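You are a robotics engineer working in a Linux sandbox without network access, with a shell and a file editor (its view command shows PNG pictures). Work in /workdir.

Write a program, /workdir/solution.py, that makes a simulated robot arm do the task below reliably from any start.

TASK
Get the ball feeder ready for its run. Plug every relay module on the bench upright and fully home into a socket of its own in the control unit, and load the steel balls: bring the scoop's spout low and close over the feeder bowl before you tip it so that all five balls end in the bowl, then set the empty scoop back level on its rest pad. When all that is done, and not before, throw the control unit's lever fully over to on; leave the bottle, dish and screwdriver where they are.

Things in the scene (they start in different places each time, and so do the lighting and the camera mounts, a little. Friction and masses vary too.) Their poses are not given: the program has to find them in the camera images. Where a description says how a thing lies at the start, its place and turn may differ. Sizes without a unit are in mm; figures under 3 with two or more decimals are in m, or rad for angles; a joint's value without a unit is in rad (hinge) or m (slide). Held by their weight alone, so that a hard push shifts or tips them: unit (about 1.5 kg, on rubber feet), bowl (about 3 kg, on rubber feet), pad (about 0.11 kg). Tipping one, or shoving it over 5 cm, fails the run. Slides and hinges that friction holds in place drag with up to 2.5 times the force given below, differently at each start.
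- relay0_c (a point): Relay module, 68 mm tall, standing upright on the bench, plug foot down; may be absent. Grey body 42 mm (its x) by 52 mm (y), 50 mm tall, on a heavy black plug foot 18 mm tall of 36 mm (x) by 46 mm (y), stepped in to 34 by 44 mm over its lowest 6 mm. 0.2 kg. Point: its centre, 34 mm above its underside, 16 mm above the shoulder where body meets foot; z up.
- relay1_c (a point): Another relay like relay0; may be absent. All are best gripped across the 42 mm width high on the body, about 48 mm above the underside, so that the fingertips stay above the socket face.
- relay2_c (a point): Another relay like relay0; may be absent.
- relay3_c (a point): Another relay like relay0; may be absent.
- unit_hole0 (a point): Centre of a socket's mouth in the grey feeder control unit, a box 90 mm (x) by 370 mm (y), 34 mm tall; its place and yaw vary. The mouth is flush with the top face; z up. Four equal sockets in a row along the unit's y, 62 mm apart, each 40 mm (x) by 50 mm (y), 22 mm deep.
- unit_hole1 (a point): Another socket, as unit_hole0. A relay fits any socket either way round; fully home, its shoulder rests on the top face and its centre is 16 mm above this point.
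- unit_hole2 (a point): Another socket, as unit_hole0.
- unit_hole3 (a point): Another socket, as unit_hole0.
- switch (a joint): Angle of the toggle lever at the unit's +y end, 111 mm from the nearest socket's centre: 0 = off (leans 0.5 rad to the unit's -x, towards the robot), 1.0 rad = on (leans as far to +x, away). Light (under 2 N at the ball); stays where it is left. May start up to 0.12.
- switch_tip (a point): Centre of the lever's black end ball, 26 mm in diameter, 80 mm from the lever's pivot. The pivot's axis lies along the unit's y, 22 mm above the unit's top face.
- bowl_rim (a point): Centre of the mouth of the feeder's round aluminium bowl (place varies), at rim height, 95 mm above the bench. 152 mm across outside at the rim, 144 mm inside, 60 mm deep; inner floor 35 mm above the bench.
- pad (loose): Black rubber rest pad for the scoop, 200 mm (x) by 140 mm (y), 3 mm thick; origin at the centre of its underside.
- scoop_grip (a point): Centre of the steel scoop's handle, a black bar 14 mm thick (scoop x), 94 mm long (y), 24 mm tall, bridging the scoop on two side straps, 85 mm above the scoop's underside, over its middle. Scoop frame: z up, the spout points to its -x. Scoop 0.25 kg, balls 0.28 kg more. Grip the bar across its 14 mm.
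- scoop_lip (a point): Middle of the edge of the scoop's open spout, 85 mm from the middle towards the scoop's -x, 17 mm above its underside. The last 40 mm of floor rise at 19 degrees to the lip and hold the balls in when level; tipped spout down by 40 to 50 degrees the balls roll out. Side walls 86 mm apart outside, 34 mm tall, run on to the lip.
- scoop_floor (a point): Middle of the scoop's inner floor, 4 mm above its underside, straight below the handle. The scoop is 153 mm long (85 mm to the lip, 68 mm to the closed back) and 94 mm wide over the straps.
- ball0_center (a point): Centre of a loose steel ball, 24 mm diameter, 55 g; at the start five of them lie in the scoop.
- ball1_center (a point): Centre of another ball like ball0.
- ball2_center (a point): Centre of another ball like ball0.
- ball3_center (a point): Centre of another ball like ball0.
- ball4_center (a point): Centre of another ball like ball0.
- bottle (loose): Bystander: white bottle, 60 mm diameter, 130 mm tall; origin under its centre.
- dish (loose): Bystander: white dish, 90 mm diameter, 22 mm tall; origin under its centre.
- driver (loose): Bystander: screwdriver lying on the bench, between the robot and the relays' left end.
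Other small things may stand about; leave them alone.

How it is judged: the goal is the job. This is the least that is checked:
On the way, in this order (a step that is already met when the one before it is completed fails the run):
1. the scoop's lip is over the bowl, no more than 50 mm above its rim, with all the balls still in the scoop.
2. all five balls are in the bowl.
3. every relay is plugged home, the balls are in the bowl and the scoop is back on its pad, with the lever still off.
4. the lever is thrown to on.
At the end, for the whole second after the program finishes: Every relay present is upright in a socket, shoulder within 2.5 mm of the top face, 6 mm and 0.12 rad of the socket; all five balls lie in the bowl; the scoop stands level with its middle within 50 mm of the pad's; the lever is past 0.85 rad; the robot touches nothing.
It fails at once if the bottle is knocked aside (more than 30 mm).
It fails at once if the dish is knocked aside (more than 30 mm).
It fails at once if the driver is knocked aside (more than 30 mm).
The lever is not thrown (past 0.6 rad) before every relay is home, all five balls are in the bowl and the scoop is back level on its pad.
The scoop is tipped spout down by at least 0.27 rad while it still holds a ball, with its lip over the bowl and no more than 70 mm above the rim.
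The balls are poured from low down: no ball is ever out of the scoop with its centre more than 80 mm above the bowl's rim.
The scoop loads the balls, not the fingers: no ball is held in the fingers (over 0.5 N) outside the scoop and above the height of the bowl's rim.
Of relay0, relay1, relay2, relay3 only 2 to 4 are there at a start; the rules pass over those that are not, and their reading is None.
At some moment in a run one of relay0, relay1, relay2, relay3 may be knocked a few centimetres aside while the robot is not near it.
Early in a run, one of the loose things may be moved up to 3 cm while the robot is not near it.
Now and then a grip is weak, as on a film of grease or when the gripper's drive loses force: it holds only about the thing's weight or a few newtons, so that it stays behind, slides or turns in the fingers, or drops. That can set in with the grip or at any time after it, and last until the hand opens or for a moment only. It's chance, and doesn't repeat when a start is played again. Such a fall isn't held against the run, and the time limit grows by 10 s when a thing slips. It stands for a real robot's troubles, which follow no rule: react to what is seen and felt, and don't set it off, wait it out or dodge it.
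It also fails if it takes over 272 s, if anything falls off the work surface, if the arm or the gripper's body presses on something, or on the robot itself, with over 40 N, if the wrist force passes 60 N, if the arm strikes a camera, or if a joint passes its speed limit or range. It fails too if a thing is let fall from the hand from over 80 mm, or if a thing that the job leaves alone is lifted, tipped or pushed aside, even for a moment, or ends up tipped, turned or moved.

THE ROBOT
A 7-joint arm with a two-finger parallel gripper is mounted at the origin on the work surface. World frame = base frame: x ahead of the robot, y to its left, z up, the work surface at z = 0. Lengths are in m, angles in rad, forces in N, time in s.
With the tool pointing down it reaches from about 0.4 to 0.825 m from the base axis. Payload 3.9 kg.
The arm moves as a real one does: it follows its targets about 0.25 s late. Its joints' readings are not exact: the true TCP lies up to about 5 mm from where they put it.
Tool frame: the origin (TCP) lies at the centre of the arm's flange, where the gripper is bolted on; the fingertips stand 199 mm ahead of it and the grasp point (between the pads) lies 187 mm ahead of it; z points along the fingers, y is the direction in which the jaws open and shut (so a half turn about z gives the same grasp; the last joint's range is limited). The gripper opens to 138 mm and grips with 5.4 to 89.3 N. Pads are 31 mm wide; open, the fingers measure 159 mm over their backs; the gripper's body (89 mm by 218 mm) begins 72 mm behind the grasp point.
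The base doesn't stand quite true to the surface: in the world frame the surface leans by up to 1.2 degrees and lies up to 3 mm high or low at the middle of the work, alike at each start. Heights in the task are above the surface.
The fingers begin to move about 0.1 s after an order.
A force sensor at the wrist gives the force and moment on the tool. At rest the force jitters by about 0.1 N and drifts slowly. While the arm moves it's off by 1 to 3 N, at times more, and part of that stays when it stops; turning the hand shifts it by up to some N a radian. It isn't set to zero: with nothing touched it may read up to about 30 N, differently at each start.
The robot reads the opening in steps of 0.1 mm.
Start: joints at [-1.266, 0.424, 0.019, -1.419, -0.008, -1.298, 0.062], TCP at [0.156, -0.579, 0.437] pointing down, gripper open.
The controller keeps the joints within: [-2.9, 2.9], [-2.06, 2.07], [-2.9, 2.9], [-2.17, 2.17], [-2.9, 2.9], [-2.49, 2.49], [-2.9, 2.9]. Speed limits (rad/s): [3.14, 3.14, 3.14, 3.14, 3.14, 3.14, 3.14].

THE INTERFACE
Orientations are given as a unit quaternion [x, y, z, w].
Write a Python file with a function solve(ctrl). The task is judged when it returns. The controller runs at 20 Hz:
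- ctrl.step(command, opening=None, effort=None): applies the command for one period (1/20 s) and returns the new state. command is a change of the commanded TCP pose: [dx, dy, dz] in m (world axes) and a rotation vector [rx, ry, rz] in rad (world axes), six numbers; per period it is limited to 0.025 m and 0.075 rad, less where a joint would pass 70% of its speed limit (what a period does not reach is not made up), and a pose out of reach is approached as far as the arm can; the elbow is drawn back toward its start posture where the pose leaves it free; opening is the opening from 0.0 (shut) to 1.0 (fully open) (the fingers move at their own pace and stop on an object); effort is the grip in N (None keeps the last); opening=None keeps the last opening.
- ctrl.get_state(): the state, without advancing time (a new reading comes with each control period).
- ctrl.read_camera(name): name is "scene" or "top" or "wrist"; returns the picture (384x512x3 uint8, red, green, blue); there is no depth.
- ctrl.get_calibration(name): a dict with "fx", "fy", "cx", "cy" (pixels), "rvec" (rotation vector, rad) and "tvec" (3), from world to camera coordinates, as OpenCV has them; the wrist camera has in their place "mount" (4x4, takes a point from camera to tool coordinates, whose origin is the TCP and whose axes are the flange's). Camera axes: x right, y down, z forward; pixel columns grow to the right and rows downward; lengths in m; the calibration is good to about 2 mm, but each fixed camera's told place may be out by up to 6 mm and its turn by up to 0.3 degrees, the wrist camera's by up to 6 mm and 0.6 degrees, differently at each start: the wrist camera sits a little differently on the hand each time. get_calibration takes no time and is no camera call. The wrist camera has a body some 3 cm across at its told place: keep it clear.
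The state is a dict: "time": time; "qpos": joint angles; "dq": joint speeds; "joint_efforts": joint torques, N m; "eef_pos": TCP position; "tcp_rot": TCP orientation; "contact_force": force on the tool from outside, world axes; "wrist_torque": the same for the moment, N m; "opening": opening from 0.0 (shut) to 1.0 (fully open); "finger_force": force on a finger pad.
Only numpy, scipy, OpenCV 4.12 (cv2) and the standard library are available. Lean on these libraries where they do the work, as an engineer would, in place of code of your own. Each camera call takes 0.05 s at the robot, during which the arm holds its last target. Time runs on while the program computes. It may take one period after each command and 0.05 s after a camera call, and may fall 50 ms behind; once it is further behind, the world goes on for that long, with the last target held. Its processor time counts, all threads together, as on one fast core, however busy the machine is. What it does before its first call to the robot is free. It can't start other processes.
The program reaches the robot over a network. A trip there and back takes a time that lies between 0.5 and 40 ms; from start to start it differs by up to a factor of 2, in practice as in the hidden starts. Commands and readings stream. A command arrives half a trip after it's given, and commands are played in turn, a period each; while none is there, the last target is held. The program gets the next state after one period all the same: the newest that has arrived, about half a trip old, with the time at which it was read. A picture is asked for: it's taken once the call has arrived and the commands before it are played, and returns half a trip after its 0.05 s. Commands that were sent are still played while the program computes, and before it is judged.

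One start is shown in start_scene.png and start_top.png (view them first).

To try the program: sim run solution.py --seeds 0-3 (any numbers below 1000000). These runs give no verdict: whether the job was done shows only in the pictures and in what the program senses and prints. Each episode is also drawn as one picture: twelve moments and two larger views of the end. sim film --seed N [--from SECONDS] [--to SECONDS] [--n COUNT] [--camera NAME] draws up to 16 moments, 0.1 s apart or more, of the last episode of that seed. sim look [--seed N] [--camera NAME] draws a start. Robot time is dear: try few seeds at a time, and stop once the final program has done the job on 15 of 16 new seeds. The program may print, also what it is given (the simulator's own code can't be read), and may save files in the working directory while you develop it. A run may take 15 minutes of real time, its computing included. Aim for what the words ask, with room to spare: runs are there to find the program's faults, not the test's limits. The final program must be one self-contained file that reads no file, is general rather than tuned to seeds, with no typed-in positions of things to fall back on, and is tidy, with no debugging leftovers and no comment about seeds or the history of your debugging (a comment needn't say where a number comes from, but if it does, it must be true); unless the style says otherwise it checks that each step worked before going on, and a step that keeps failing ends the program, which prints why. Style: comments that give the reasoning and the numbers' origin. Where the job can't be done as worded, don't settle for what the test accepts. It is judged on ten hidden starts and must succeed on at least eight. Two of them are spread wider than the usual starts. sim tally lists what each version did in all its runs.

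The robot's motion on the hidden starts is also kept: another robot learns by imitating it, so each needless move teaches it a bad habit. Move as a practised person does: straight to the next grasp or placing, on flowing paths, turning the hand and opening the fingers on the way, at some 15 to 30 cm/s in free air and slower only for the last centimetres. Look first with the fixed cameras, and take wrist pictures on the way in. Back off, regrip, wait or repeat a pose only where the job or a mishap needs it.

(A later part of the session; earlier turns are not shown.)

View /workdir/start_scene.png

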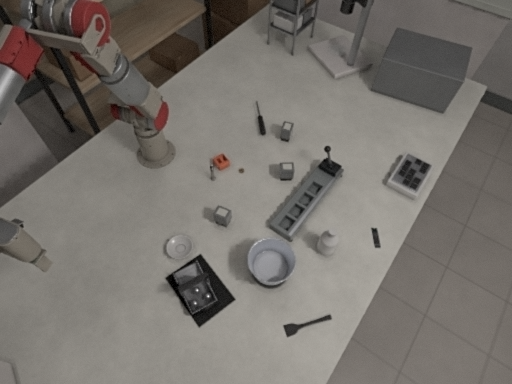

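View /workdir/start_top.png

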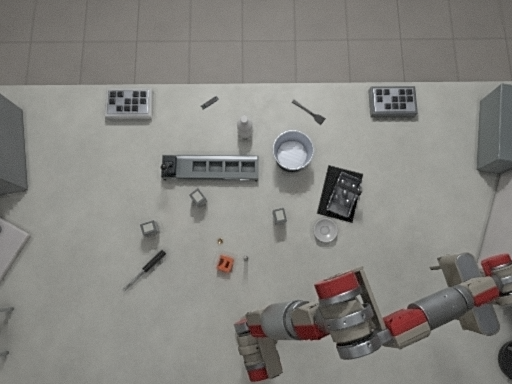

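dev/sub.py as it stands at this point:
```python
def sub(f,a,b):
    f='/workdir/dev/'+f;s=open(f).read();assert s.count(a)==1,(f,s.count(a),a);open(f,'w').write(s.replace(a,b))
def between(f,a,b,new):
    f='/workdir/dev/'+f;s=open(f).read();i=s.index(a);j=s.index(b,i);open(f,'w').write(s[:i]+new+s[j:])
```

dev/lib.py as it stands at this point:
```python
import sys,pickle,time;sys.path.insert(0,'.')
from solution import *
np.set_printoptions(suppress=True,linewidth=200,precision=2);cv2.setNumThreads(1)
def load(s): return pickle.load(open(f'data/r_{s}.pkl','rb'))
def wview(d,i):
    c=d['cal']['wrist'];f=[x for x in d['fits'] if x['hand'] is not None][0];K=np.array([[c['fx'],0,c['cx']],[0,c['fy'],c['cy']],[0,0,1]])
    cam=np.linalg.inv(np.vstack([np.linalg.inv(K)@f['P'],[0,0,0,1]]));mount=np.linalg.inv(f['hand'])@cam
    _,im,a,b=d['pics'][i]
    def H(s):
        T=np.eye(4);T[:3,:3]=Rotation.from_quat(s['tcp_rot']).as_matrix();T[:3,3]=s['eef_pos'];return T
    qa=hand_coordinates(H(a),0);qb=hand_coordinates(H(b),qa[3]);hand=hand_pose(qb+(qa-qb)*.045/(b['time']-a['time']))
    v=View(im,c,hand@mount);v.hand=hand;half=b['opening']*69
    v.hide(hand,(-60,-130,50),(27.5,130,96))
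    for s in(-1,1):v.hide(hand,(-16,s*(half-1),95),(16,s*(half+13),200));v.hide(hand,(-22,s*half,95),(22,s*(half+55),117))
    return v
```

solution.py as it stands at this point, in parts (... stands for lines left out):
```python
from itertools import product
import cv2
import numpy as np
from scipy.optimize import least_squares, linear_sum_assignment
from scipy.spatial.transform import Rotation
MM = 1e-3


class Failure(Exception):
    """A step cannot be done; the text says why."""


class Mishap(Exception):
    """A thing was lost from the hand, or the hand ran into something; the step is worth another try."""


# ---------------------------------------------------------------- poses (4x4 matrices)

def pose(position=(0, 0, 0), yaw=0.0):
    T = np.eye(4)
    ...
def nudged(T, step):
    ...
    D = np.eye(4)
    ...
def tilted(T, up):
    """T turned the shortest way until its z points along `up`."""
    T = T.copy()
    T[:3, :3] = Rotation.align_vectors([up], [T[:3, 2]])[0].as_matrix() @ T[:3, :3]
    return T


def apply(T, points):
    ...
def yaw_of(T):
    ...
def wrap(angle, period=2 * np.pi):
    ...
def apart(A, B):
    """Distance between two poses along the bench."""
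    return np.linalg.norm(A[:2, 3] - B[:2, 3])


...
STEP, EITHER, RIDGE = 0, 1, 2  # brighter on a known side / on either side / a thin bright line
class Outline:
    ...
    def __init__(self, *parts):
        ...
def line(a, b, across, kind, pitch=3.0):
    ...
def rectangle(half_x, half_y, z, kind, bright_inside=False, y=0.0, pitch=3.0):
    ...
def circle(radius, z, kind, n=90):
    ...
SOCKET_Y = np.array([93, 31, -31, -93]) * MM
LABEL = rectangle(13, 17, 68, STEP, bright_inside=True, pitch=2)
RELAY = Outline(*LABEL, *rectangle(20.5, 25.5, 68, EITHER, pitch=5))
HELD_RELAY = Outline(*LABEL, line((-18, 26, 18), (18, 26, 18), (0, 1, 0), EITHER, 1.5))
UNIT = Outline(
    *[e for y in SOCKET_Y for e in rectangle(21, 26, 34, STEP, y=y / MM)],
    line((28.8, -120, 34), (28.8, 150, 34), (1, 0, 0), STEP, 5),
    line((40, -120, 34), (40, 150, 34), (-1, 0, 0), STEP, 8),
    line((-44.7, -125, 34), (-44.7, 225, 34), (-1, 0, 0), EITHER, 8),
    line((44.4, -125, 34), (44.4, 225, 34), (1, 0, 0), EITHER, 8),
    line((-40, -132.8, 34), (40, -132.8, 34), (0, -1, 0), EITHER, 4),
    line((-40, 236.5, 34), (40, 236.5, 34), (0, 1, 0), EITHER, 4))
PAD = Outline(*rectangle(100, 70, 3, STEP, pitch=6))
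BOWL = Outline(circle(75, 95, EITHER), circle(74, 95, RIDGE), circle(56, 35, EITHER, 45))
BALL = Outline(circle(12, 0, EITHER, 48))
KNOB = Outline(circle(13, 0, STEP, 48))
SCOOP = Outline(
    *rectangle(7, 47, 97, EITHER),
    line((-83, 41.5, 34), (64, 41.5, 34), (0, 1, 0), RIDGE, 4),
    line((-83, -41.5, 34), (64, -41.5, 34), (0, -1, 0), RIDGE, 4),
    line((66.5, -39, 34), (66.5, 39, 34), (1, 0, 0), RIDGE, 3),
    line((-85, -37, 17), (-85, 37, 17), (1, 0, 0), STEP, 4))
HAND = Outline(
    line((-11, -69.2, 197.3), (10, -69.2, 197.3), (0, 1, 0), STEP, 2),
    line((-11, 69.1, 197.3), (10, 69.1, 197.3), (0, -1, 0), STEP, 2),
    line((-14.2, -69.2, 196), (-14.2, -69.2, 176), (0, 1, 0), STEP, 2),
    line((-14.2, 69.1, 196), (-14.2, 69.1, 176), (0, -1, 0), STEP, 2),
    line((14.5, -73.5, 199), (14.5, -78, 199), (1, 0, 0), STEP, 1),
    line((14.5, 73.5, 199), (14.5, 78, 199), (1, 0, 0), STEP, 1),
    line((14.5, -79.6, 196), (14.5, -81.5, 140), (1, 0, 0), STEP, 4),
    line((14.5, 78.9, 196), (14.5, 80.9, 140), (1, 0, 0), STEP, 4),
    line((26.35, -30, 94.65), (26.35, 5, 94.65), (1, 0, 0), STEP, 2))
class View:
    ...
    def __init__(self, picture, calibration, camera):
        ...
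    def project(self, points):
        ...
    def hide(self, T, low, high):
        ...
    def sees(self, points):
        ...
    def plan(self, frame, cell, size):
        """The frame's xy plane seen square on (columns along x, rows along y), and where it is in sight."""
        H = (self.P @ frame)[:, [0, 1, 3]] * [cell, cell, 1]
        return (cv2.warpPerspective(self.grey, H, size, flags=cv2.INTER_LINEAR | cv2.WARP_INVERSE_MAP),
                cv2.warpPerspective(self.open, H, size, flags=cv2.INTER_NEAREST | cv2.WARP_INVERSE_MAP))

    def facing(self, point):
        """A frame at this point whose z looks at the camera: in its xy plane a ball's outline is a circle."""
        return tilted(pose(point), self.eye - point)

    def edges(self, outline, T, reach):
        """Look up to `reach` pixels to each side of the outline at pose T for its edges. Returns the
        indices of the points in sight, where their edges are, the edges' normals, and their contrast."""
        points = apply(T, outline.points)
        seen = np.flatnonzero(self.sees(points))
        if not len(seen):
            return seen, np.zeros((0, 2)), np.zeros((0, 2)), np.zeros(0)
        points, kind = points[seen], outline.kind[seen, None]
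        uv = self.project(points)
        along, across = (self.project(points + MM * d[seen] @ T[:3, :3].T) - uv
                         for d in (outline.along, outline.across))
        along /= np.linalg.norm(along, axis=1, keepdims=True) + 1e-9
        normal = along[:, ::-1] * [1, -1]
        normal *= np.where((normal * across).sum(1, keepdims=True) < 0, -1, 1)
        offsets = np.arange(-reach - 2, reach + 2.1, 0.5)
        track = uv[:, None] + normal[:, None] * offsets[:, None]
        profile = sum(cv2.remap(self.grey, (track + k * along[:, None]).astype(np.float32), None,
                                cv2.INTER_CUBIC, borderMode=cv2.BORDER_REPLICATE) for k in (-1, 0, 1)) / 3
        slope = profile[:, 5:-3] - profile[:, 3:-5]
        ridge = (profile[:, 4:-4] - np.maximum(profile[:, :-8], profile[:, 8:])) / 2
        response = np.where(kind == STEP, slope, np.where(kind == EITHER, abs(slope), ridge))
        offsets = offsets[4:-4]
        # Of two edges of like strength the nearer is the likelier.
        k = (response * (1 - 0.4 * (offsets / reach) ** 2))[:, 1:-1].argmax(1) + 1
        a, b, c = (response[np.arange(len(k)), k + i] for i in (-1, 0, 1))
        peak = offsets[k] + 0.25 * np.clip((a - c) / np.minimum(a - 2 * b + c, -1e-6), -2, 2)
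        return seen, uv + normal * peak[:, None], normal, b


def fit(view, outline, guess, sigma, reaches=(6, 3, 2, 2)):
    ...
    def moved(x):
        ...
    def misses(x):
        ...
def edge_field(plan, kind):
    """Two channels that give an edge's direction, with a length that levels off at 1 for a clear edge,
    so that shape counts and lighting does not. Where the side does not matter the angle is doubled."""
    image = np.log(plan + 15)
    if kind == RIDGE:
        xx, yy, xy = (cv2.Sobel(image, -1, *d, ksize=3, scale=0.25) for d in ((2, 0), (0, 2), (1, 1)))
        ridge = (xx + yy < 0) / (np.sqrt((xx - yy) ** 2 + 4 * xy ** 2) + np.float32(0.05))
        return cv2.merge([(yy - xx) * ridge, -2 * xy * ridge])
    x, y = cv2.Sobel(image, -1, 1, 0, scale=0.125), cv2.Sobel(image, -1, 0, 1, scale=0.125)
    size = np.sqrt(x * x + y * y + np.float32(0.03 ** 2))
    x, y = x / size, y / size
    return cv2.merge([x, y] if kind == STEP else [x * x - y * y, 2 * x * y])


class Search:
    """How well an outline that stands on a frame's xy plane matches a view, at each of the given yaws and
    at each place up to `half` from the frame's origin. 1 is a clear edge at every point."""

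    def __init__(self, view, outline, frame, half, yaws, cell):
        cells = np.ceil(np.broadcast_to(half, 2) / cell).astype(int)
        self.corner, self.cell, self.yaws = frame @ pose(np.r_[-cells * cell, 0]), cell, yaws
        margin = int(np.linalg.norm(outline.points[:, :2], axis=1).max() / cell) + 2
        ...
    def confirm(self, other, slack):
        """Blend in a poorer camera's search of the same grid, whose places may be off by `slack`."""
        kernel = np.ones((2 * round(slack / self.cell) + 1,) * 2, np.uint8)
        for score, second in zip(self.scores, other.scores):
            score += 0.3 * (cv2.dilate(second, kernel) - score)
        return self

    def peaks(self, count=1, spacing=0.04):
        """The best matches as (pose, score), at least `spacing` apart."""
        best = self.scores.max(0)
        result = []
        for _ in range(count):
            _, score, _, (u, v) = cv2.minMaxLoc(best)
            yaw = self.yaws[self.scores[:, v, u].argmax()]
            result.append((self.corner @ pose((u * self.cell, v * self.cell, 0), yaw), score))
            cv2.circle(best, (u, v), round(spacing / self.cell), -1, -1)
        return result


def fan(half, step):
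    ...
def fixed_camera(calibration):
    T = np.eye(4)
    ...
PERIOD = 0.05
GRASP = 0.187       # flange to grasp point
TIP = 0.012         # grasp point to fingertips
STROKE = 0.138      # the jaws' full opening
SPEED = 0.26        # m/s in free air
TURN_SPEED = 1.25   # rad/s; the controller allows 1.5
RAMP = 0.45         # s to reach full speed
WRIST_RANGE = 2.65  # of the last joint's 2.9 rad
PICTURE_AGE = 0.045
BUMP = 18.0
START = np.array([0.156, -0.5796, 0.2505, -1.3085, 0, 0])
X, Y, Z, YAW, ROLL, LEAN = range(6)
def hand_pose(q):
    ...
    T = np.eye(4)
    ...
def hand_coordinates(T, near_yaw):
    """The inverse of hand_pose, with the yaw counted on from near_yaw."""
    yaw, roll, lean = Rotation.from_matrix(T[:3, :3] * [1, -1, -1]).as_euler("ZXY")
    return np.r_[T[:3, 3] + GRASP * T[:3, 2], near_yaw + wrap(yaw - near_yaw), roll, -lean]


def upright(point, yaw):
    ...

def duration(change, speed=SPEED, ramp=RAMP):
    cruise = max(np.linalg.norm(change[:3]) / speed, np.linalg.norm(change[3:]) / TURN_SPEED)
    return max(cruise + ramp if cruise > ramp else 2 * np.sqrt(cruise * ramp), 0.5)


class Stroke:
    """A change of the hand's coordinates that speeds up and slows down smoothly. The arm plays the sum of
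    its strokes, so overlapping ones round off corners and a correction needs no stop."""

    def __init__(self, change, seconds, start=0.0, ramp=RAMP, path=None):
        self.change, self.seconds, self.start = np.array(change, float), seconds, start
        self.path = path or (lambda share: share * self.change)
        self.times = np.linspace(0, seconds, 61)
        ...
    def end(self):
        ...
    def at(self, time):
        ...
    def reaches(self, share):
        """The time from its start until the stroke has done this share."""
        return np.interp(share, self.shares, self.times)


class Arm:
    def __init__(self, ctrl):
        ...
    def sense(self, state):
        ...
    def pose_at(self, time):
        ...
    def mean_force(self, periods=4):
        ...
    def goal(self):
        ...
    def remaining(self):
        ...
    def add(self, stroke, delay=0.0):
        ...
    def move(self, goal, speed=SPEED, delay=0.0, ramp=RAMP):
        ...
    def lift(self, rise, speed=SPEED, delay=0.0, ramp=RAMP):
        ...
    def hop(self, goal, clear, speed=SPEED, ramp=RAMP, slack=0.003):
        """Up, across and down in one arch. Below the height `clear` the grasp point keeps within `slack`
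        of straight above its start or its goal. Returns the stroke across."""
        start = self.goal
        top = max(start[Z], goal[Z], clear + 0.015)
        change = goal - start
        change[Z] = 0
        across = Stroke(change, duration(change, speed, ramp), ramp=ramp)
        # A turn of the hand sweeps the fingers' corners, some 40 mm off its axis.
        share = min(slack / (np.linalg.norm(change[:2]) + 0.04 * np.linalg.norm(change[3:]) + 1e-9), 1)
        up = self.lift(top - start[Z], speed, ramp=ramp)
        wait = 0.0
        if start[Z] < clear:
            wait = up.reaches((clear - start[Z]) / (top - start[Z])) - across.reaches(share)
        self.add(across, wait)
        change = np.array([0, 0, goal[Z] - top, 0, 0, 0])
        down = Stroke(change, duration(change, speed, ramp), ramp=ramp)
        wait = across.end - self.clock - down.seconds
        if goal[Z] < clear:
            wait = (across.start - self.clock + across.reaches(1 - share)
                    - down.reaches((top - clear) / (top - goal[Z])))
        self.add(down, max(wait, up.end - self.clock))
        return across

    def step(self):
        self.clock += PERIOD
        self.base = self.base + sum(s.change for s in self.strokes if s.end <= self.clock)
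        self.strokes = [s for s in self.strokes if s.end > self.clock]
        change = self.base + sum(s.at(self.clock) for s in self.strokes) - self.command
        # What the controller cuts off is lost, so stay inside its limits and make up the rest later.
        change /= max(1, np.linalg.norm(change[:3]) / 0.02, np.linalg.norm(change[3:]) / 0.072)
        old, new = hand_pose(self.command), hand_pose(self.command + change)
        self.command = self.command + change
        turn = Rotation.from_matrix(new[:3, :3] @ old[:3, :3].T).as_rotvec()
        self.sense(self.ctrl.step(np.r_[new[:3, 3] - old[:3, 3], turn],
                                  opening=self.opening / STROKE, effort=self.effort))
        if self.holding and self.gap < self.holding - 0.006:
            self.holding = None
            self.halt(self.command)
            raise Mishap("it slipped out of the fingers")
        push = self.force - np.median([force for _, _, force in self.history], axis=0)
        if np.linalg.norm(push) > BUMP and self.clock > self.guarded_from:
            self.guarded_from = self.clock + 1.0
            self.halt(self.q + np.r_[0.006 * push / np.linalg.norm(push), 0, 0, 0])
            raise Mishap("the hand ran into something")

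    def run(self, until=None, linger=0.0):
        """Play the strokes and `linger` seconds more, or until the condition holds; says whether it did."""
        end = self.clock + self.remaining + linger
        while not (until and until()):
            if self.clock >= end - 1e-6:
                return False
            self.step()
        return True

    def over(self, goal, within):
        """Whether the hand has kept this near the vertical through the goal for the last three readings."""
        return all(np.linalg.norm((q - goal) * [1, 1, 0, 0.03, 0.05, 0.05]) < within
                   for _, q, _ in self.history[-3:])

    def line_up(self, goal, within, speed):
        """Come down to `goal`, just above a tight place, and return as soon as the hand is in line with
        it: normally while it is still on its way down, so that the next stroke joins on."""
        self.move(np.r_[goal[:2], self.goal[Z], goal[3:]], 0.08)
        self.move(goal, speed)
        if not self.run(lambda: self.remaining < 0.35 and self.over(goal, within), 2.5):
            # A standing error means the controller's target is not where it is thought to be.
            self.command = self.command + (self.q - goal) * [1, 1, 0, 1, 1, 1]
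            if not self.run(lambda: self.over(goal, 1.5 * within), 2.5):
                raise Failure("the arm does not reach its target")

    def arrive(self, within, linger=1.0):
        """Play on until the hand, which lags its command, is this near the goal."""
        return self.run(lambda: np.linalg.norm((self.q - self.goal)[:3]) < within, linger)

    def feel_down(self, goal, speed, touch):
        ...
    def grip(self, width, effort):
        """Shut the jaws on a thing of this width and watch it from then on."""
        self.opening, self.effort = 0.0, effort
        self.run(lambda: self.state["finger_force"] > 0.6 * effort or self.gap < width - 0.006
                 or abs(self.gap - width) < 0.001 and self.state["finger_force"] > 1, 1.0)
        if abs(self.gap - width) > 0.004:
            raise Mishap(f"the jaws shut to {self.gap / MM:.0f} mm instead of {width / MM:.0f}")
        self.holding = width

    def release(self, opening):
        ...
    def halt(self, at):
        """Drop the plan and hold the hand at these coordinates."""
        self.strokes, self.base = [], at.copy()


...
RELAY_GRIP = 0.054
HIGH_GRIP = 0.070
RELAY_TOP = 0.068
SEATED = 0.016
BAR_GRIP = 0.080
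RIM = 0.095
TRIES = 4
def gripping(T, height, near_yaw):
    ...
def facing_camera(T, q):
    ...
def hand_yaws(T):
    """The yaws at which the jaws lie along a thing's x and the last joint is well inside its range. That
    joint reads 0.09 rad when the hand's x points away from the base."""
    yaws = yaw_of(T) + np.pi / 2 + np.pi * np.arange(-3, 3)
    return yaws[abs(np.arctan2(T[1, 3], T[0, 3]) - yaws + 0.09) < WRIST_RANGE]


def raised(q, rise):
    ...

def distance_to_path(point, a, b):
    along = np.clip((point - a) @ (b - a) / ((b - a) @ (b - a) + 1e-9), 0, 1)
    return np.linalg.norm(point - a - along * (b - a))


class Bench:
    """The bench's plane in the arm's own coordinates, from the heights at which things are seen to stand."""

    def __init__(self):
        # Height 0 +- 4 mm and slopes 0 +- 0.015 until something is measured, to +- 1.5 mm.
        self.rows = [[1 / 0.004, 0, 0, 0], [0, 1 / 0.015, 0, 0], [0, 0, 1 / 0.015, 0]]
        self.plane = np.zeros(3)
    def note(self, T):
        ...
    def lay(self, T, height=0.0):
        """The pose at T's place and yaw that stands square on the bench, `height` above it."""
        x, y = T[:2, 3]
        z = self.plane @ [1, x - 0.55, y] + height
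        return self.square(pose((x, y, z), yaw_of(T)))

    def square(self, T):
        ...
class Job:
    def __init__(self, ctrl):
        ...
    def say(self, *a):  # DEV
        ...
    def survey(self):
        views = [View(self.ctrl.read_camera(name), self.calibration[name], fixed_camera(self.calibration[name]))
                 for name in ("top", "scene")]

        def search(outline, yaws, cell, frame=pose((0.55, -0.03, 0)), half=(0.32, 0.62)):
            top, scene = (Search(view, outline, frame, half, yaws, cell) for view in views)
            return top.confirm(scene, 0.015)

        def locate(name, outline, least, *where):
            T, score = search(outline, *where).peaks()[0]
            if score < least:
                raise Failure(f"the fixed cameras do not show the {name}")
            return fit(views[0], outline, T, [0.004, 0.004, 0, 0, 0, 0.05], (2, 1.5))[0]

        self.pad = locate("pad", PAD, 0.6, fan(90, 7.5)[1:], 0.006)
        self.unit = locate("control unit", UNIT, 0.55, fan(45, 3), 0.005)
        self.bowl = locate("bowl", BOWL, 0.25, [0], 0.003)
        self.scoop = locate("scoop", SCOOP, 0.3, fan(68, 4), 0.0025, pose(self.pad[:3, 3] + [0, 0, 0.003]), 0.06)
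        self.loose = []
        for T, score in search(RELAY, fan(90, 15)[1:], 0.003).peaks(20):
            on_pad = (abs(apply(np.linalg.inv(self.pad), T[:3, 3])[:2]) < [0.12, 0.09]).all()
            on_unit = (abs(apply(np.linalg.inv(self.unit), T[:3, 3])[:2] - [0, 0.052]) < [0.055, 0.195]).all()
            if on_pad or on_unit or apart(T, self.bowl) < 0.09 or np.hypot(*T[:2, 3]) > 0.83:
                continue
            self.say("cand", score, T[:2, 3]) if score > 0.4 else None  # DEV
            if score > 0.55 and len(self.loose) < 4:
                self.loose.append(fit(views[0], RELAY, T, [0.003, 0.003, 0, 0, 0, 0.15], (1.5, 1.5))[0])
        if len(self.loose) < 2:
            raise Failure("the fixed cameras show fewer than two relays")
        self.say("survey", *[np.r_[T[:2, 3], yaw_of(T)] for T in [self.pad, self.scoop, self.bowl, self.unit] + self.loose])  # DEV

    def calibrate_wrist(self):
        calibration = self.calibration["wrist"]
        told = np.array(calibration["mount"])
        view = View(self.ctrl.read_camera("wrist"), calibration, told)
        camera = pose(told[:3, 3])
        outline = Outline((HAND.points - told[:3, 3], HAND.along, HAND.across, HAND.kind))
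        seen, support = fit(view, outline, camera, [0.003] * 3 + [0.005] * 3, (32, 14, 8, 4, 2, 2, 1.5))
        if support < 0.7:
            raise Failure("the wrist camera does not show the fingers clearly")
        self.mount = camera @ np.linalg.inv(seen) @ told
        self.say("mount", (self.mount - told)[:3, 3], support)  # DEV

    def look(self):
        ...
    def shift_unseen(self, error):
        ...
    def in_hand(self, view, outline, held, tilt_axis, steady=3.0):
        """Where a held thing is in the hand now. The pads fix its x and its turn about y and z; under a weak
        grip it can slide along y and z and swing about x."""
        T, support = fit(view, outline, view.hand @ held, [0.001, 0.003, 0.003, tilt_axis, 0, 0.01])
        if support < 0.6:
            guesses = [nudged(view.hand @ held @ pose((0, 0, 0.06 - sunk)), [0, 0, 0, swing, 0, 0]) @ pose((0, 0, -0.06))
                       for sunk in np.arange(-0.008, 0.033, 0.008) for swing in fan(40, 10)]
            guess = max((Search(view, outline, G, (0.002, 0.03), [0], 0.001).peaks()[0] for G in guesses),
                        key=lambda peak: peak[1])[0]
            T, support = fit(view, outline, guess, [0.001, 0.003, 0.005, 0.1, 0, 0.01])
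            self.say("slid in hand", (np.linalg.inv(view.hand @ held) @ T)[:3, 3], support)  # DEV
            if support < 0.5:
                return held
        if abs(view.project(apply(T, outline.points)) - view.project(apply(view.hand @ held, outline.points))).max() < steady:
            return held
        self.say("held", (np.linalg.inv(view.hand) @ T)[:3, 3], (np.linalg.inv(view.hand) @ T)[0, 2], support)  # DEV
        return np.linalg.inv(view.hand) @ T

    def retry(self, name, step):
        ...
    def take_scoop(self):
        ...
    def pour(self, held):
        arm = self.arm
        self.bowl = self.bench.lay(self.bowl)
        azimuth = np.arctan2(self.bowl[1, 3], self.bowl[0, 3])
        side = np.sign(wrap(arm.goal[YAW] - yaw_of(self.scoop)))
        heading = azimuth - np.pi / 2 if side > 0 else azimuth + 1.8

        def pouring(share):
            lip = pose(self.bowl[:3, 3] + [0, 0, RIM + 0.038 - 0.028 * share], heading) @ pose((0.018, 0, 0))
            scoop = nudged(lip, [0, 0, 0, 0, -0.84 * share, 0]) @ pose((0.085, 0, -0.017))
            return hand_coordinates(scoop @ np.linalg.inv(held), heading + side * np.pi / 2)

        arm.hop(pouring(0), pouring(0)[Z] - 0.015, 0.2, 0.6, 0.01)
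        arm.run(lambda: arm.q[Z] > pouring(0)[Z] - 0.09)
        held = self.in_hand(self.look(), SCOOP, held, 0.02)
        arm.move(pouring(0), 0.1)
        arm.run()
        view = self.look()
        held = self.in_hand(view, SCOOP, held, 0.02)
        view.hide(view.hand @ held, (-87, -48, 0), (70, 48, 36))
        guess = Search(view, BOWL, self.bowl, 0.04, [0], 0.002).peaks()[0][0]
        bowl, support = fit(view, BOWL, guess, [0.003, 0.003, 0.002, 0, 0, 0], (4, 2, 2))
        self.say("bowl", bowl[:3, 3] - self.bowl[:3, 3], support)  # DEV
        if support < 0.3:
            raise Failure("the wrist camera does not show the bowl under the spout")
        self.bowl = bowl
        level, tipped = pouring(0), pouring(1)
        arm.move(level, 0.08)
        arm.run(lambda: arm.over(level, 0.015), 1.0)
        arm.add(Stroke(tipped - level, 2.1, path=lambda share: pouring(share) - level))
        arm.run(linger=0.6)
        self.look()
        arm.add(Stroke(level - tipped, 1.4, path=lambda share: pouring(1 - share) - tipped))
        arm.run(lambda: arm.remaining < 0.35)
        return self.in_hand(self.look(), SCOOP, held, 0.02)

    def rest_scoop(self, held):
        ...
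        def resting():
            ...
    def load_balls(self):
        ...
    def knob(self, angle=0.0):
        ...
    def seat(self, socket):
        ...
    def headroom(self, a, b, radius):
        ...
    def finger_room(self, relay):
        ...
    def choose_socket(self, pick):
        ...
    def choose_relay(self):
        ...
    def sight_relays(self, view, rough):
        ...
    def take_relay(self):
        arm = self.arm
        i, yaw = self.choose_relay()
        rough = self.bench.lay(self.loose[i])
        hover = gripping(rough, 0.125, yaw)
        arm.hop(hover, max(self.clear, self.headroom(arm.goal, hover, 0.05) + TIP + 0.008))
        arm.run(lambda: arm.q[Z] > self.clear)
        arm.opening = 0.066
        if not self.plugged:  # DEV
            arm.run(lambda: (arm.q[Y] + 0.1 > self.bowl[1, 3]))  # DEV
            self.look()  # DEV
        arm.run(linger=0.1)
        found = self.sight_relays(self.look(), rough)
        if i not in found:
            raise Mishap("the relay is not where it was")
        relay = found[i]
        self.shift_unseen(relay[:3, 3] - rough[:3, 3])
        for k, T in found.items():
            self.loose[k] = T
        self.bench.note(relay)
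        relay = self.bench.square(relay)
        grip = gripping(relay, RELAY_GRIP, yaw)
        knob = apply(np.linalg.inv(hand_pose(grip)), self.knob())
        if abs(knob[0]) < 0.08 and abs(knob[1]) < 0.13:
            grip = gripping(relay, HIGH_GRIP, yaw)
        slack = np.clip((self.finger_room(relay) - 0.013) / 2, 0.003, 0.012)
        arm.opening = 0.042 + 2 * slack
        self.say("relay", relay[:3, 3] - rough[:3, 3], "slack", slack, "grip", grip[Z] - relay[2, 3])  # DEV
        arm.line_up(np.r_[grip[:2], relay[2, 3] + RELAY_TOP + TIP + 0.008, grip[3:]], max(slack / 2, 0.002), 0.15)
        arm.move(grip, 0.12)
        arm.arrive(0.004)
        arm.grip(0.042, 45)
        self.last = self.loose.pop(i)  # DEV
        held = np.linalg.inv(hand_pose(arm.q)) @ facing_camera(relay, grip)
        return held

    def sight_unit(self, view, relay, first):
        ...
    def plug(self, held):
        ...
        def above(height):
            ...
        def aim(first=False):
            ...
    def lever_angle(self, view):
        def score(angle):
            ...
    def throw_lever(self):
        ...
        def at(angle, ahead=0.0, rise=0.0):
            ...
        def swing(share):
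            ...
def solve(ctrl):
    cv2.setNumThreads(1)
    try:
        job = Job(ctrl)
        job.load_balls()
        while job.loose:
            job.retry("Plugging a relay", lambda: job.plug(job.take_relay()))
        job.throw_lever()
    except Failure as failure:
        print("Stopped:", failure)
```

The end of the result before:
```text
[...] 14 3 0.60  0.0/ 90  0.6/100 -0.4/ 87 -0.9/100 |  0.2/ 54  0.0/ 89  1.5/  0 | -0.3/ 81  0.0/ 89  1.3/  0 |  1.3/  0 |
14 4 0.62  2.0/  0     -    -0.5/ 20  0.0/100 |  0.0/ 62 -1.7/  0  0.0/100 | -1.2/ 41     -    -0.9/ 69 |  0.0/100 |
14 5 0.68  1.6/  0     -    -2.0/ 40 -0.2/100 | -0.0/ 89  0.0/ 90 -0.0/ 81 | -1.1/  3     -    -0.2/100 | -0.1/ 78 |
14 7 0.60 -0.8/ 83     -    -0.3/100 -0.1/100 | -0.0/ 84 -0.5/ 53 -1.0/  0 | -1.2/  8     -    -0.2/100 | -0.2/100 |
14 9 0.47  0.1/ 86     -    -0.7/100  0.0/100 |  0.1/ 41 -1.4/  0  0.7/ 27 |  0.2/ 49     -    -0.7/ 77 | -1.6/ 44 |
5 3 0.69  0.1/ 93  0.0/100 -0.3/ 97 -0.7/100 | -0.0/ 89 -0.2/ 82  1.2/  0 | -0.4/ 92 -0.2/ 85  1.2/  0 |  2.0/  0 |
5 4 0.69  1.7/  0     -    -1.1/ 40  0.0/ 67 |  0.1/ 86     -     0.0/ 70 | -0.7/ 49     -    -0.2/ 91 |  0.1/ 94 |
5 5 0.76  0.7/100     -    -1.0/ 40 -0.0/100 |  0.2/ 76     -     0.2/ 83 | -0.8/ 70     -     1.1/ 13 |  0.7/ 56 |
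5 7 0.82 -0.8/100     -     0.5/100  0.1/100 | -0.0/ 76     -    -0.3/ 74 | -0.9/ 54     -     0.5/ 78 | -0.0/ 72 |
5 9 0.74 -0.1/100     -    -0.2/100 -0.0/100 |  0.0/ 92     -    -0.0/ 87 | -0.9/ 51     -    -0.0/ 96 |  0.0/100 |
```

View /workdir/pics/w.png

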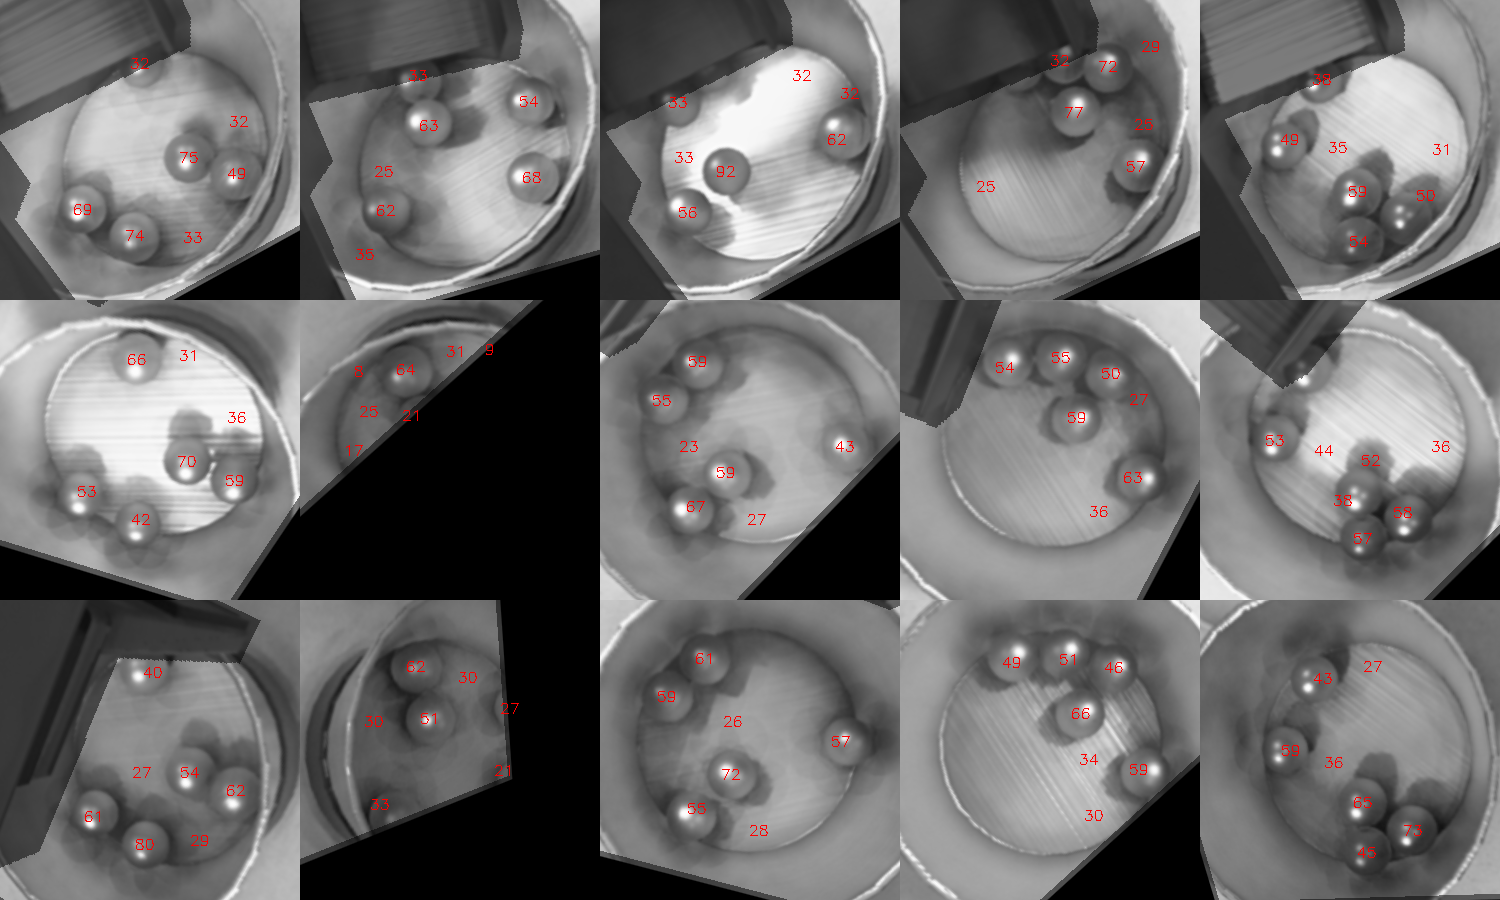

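```bash
cd /workdir; cat > dev/p1.py <<'E'
"""Gets the ball feeder ready: pours the balls into the bowl, plugs in the relays, throws the lever.

Every thing is found by laying its known outline on the edges in a picture: roughly in the two fixed
cameras before the arm moves, then exactly in wrist pictures taken on the way in. The wrist camera's mount
is measured against the fingers, and a held relay is seen by the same camera as its socket, so the errors
of the calibration and of the joint readings all but cancel where the fit is tight.

Sizes are from the task text unless a comment says that they were measured in pictures.
"""
from itertools import product

import cv2
import numpy as np
from scipy.optimize import least_squares, linear_sum_assignment
from scipy.spatial.transform import Rotation

MM = 1e-3


class Failure(Exception):
    """The job cannot go on; the text says why."""


class Mishap(Exception):
    """A step went wrong in a way that is worth another try."""


# ---------------------------------------------------------------- poses (4x4 matrices)

def pose(position=(0, 0, 0), yaw=0.0):
    T = np.eye(4)
    c, s = np.cos(yaw), np.sin(yaw)
    T[:2, :2] = [[c, -s], [s, c]]
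    T[:3, 3] = position
    return T


def turn(vector, about=(0, 0, 0)):
    """A turn by a rotation vector about a point."""
    T = np.eye(4)
    T[:3, :3] = cv2.Rodrigues(np.array(vector, float))[0]
    T[:3, 3] = about - T[:3, :3] @ about
    return T


def tilted(T, up):
    """T turned the shortest way until its z points along `up`."""
    T = T.copy()
    T[:3, :3] = Rotation.align_vectors([up], [T[:3, 2]])[0].as_matrix() @ T[:3, :3]
    return T


def apply(T, points):
    return np.asarray(points) @ T[:3, :3].T + T[:3, 3]


def within(T, points):
    """World points in the frame T."""
    return (np.asarray(points) - T[:3, 3]) @ T[:3, :3]


def yaw_of(T):
    return np.arctan2(T[1, 0], T[0, 0])


def tilt_of(T):
    return np.arccos(np.clip(T[2, 2], -1, 1))


def wrap(angle):
    return (angle + np.pi) % (2 * np.pi) - np.pi


def apart(A, B):
    """Distance between two poses along the bench."""
    return np.linalg.norm(A[:2, 3] - B[:2, 3])


def fan(half, step):
    """Angles in rad from -half to half, which are given in degrees."""
    return np.radians(np.arange(-half, half + 1e-6, step))


# ---------------------------------------------------------------- outlines of the things, in mm

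STEP, EITHER, RIDGE = 0, 1, 2  # brighter on a known side / on either side / a thin bright line


class Outline:
    """Points on a thing's edges, each with the edge's direction, a direction across it (towards the
    brighter side, for a STEP) and its kind."""

    def __init__(self, *edges):
        self.points, self.along, self.across, self.kind = (np.concatenate(c) for c in zip(*edges))


def line(a, b, across, kind, pitch=3.0):
    a, b = np.array(a, float), np.array(b, float)
    length = np.linalg.norm(b - a)
    n = max(3, round(length / pitch))
    points = a + np.outer((np.arange(n) + 0.5) / n, b - a)
    return (points * MM, np.tile((b - a) / length, (n, 1)), np.tile(np.array(across, float), (n, 1)),
            np.full(n, kind))


def rectangle(half_x, half_y, z, kind, bright_inside=False, y=0.0, pitch=3.0):
    """The four edges of a level rectangle, short of the corners, which are blurred."""
    out = -1 if bright_inside else 1
    a, b = half_x - 2, half_y - 2
    return [edge for s in (-1, 1) for edge in (
        line((s * half_x, y - b, z), (s * half_x, y + b, z), (s * out, 0, 0), kind, pitch),
        line((-a, y + s * half_y, z), (a, y + s * half_y, z), (0, s * out, 0), kind, pitch))]


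def circle(radius, z, kind, n, bright_inside=False):
    a = np.arange(n) * 2 * np.pi / n
    out = np.c_[np.cos(a), np.sin(a), np.zeros(n)]
    return ((out * radius + [0, 0, z]) * MM, np.cross([0, 0, 1], out), -out if bright_inside else out,
            np.full(n, kind))


def lying_relay(half_width, height):
    """A relay on its side, foot towards -y: the body's upper face and the black foot, 3 mm narrower."""
    w, foot = half_width - 3, height - 3
    return Outline(
        *[line((s * half_width, -14, height), (s * half_width, 32, height), (s, 0, 0), EITHER) for s in (-1, 1)],
        *[line((s * w, -28, foot), (s * w, -19, foot), (s, 0, 0), STEP, 1.5) for s in (-1, 1)],
        line((-w, 34, height), (w, 34, height), (0, 1, 0), EITHER),
        line((2 - w, -16, height), (w - 2, -16, height), (0, 1, 0), STEP, 2),
        line((3 - w, -34, foot - 1), (w - 3, -34, foot - 1), (0, -1, 0), STEP, 2))


# A relay's origin is under its foot. The pale label on its top measures 26 by 34 in the pictures.
LABEL_EDGES = rectangle(13, 17, 68, STEP, bright_inside=True, pitch=2)
LABEL = Outline(*LABEL_EDGES)
RELAY = Outline(*LABEL_EDGES, *rectangle(20.5, 25.5, 68, EITHER, pitch=5))
LYING = {0.042: lying_relay(21, 52), 0.052: lying_relay(26, 42)}  # by the width that the jaws meet

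# The unit's origin is on the bench under the middle of the row of sockets. Measured in the pictures: the
# mouths look 1 mm wider all round than the sockets, a bright strip runs along the +x side, and the box
# reaches from y = -133 to 237.
SOCKET_Y = (93, 31, -31, -93)
UNIT = Outline(
    *[edge for y in SOCKET_Y for edge in rectangle(21, 26, 34, STEP, y=y)],
    line((28.8, -120, 34), (28.8, 150, 34), (1, 0, 0), STEP, 5),
    line((40, -120, 34), (40, 150, 34), (-1, 0, 0), STEP, 8),
    line((-44.7, -125, 34), (-44.7, 225, 34), (-1, 0, 0), EITHER, 8),
    line((44.4, -125, 34), (44.4, 225, 34), (1, 0, 0), EITHER, 8),
    line((-40, -132.8, 34), (40, -132.8, 34), (0, -1, 0), EITHER, 4),
    line((-40, 236.5, 34), (40, 236.5, 34), (0, 1, 0), EITHER, 4))
KNOB = Outline(circle(13, 0, STEP, 48))

PAD = Outline(*rectangle(100, 70, 3, STEP, pitch=6))
# The rim shows as an edge or as a glint. The floor's radius was measured in the pictures.
BOWL = Outline(circle(75, 95, EITHER, 90), circle(74, 95, RIDGE, 90), circle(56, 35, EITHER, 45))
# A steel ball darkens from its highlight outwards, which tells it from its round shadow.
BALL = Outline(circle(12, 0, EITHER, 48), circle(8, 0, STEP, 32, bright_inside=True))
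# The handle's top, the glinting tops of the three walls, and the lip.
SCOOP = Outline(
    *rectangle(7, 47, 97, EITHER),
    line((-83, 41.5, 34), (64, 41.5, 34), (0, 1, 0), RIDGE, 4),
    line((-83, -41.5, 34), (64, -41.5, 34), (0, -1, 0), RIDGE, 4),
    line((66.5, -39, 34), (66.5, 39, 34), (1, 0, 0), RIDGE, 3),
    line((-85, -37, 17), (-85, 37, 17), (1, 0, 0), STEP, 4))

# The open hand against the bench, in the tool frame: the pads' tips and far edges, the fingers' tips and
# backs, the body's edge. Fitted to wrist pictures from 24 different mounts, which it matches to 0.2 pixel.
HAND = Outline(
    line((-11, -69.2, 197.3), (10, -69.2, 197.3), (0, 1, 0), STEP, 2),
    line((-11, 69.1, 197.3), (10, 69.1, 197.3), (0, -1, 0), STEP, 2),
    line((-14.2, -69.2, 196), (-14.2, -69.2, 176), (0, 1, 0), STEP, 2),
    line((-14.2, 69.1, 196), (-14.2, 69.1, 176), (0, -1, 0), STEP, 2),
    line((14.5, -73.5, 199), (14.5, -78, 199), (1, 0, 0), STEP, 1),
    line((14.5, 73.5, 199), (14.5, 78, 199), (1, 0, 0), STEP, 1),
    line((14.5, -79.6, 196), (14.5, -81.5, 140), (1, 0, 0), STEP, 4),
    line((14.5, 78.9, 196), (14.5, 80.9, 140), (1, 0, 0), STEP, 4),
    line((26.35, -30, 94.65), (26.35, 5, 94.65), (1, 0, 0), STEP, 2))

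# Boxes (two corners) that cover a thing in a picture.
RELAY_BOX = (-22, -27, 18), (22, 27, 69)
SCOOP_BOX = (-87, -48, 0), (70, 48, 36)


def held_relay(eye):
    """The label, and whichever of the shoulder and the foot's two steps sticks out farthest as seen from
    `eye` (in the relay's frame, on its +y side). That low edge shows how the relay leans in the fingers."""
    y, z = max([(25.7, 18), (23, 6), (22, 0)], key=lambda e: (e[0] * MM - eye[1]) / (eye[2] - e[1] * MM))
    return Outline(*LABEL_EDGES, line((-14, y, z), (14, y, z), (0, 1, 0), STEP, 4))


# ---------------------------------------------------------------- pictures

class View:
    """A picture, the pose of the camera that took it, and the part of it that nothing known covers."""

    def __init__(self, picture, calibration, camera):
        grey = cv2.cvtColor(picture, cv2.COLOR_RGB2GRAY).astype(np.float32)
        self.grey = cv2.GaussianBlur(grey, (0, 0), 0.7)
        c = calibration
        self.P = np.array([[c["fx"], 0, c["cx"]], [0, c["fy"], c["cy"]], [0, 0, 1]]) @ np.linalg.inv(camera)[:3]
        self.eye = camera[:3, 3]
        self.open = np.zeros(grey.shape, np.uint8)
        self.open[4:-4, 4:-4] = 1

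    def project(self, points):
        q = points @ self.P[:, :3].T + self.P[:, 3]
        return q[:, :2] / np.maximum(q[:, 2:], 1e-2)

    def hide(self, T, box):
        """Ignore from now on what this box (two corners in mm, in the frame T) covers."""
        corners = apply(T, np.array(list(product(*zip(*box)))) * MM)
        cv2.fillConvexPoly(self.open, cv2.convexHull(np.rint(self.project(corners)).astype(np.int32)), 0)

    def sees(self, points):
        u, v = np.clip(np.rint(self.project(points)), 0, np.array(self.open.shape[::-1]) - 1).astype(int).T
        return self.open[v, u] > 0

    def plan(self, frame, cell, size):
        """The frame's xy plane seen square on (columns along x, rows along y), and where it is in sight."""
        H = (self.P @ frame)[:, [0, 1, 3]] * [cell, cell, 1]
        return (cv2.warpPerspective(self.grey, H, size, flags=cv2.INTER_LINEAR | cv2.WARP_INVERSE_MAP),
                cv2.warpPerspective(self.open, H, size, flags=cv2.INTER_NEAREST | cv2.WARP_INVERSE_MAP))

    def facing(self, point):
        """A frame at this point whose z looks at the camera: in its xy plane a ball's outline is a circle."""
        return tilted(pose(point), self.eye - point)

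    def edges(self, outline, T, reach):
        """Look up to `reach` pixels to each side of the outline at pose T for its edges. Returns the
        indices of the points in sight, where their edges are, the edges' normals, and their contrast."""
        points = apply(T, outline.points)
        seen = np.flatnonzero(self.sees(points))
        if not len(seen):
            return seen, None, None, None
        points, kind = points[seen], outline.kind[seen, None]
        uv = self.project(points)
        along, across = (self.project(points + MM * d[seen] @ T[:3, :3].T) - uv
                         for d in (outline.along, outline.across))
        along /= np.linalg.norm(along, axis=1, keepdims=True) + 1e-9
        normal = along[:, ::-1] * [1, -1]
        normal *= np.where((normal * across).sum(1, keepdims=True) < 0, -1, 1)
        # Brightness across the edge in half pixels, averaged over three pixels along it.
        offsets = np.arange(-reach - 2, reach + 2.1, 0.5)
        track = uv[:, None] + normal[:, None] * offsets[:, None]
        profile = sum(cv2.remap(self.grey, (track + k * along[:, None]).astype(np.float32), None,
                                cv2.INTER_CUBIC, borderMode=cv2.BORDER_REPLICATE) for k in (-1, 0, 1)) / 3
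        slope = profile[:, 5:-3] - profile[:, 3:-5]
        ridge = (profile[:, 4:-4] - np.maximum(profile[:, :-8], profile[:, 8:])) / 2
        response = np.where(kind == STEP, slope, np.where(kind == EITHER, abs(slope), ridge))
        offsets = offsets[4:-4]
        # Of two edges of like strength the nearer is the likelier. A parabola places it between samples.
        k = (response * (1 - 0.4 * (offsets / reach) ** 2))[:, 1:-1].argmax(1) + 1
        a, b, c = (response[np.arange(len(k)), k + i] for i in (-1, 0, 1))
        peak = offsets[k] + 0.25 * np.clip((a - c) / np.minimum(a - 2 * b + c, -1e-6), -2, 2)
        return seen, uv + normal * peak[:, None], normal, b


def fit(view, outline, guess, doubt, reaches=(6, 3, 2, 2), pivot=(0, 0, 0)):
    """Lay an outline on the picture's edges. `doubt` is how far the guess may be off: three shifts (mm) and
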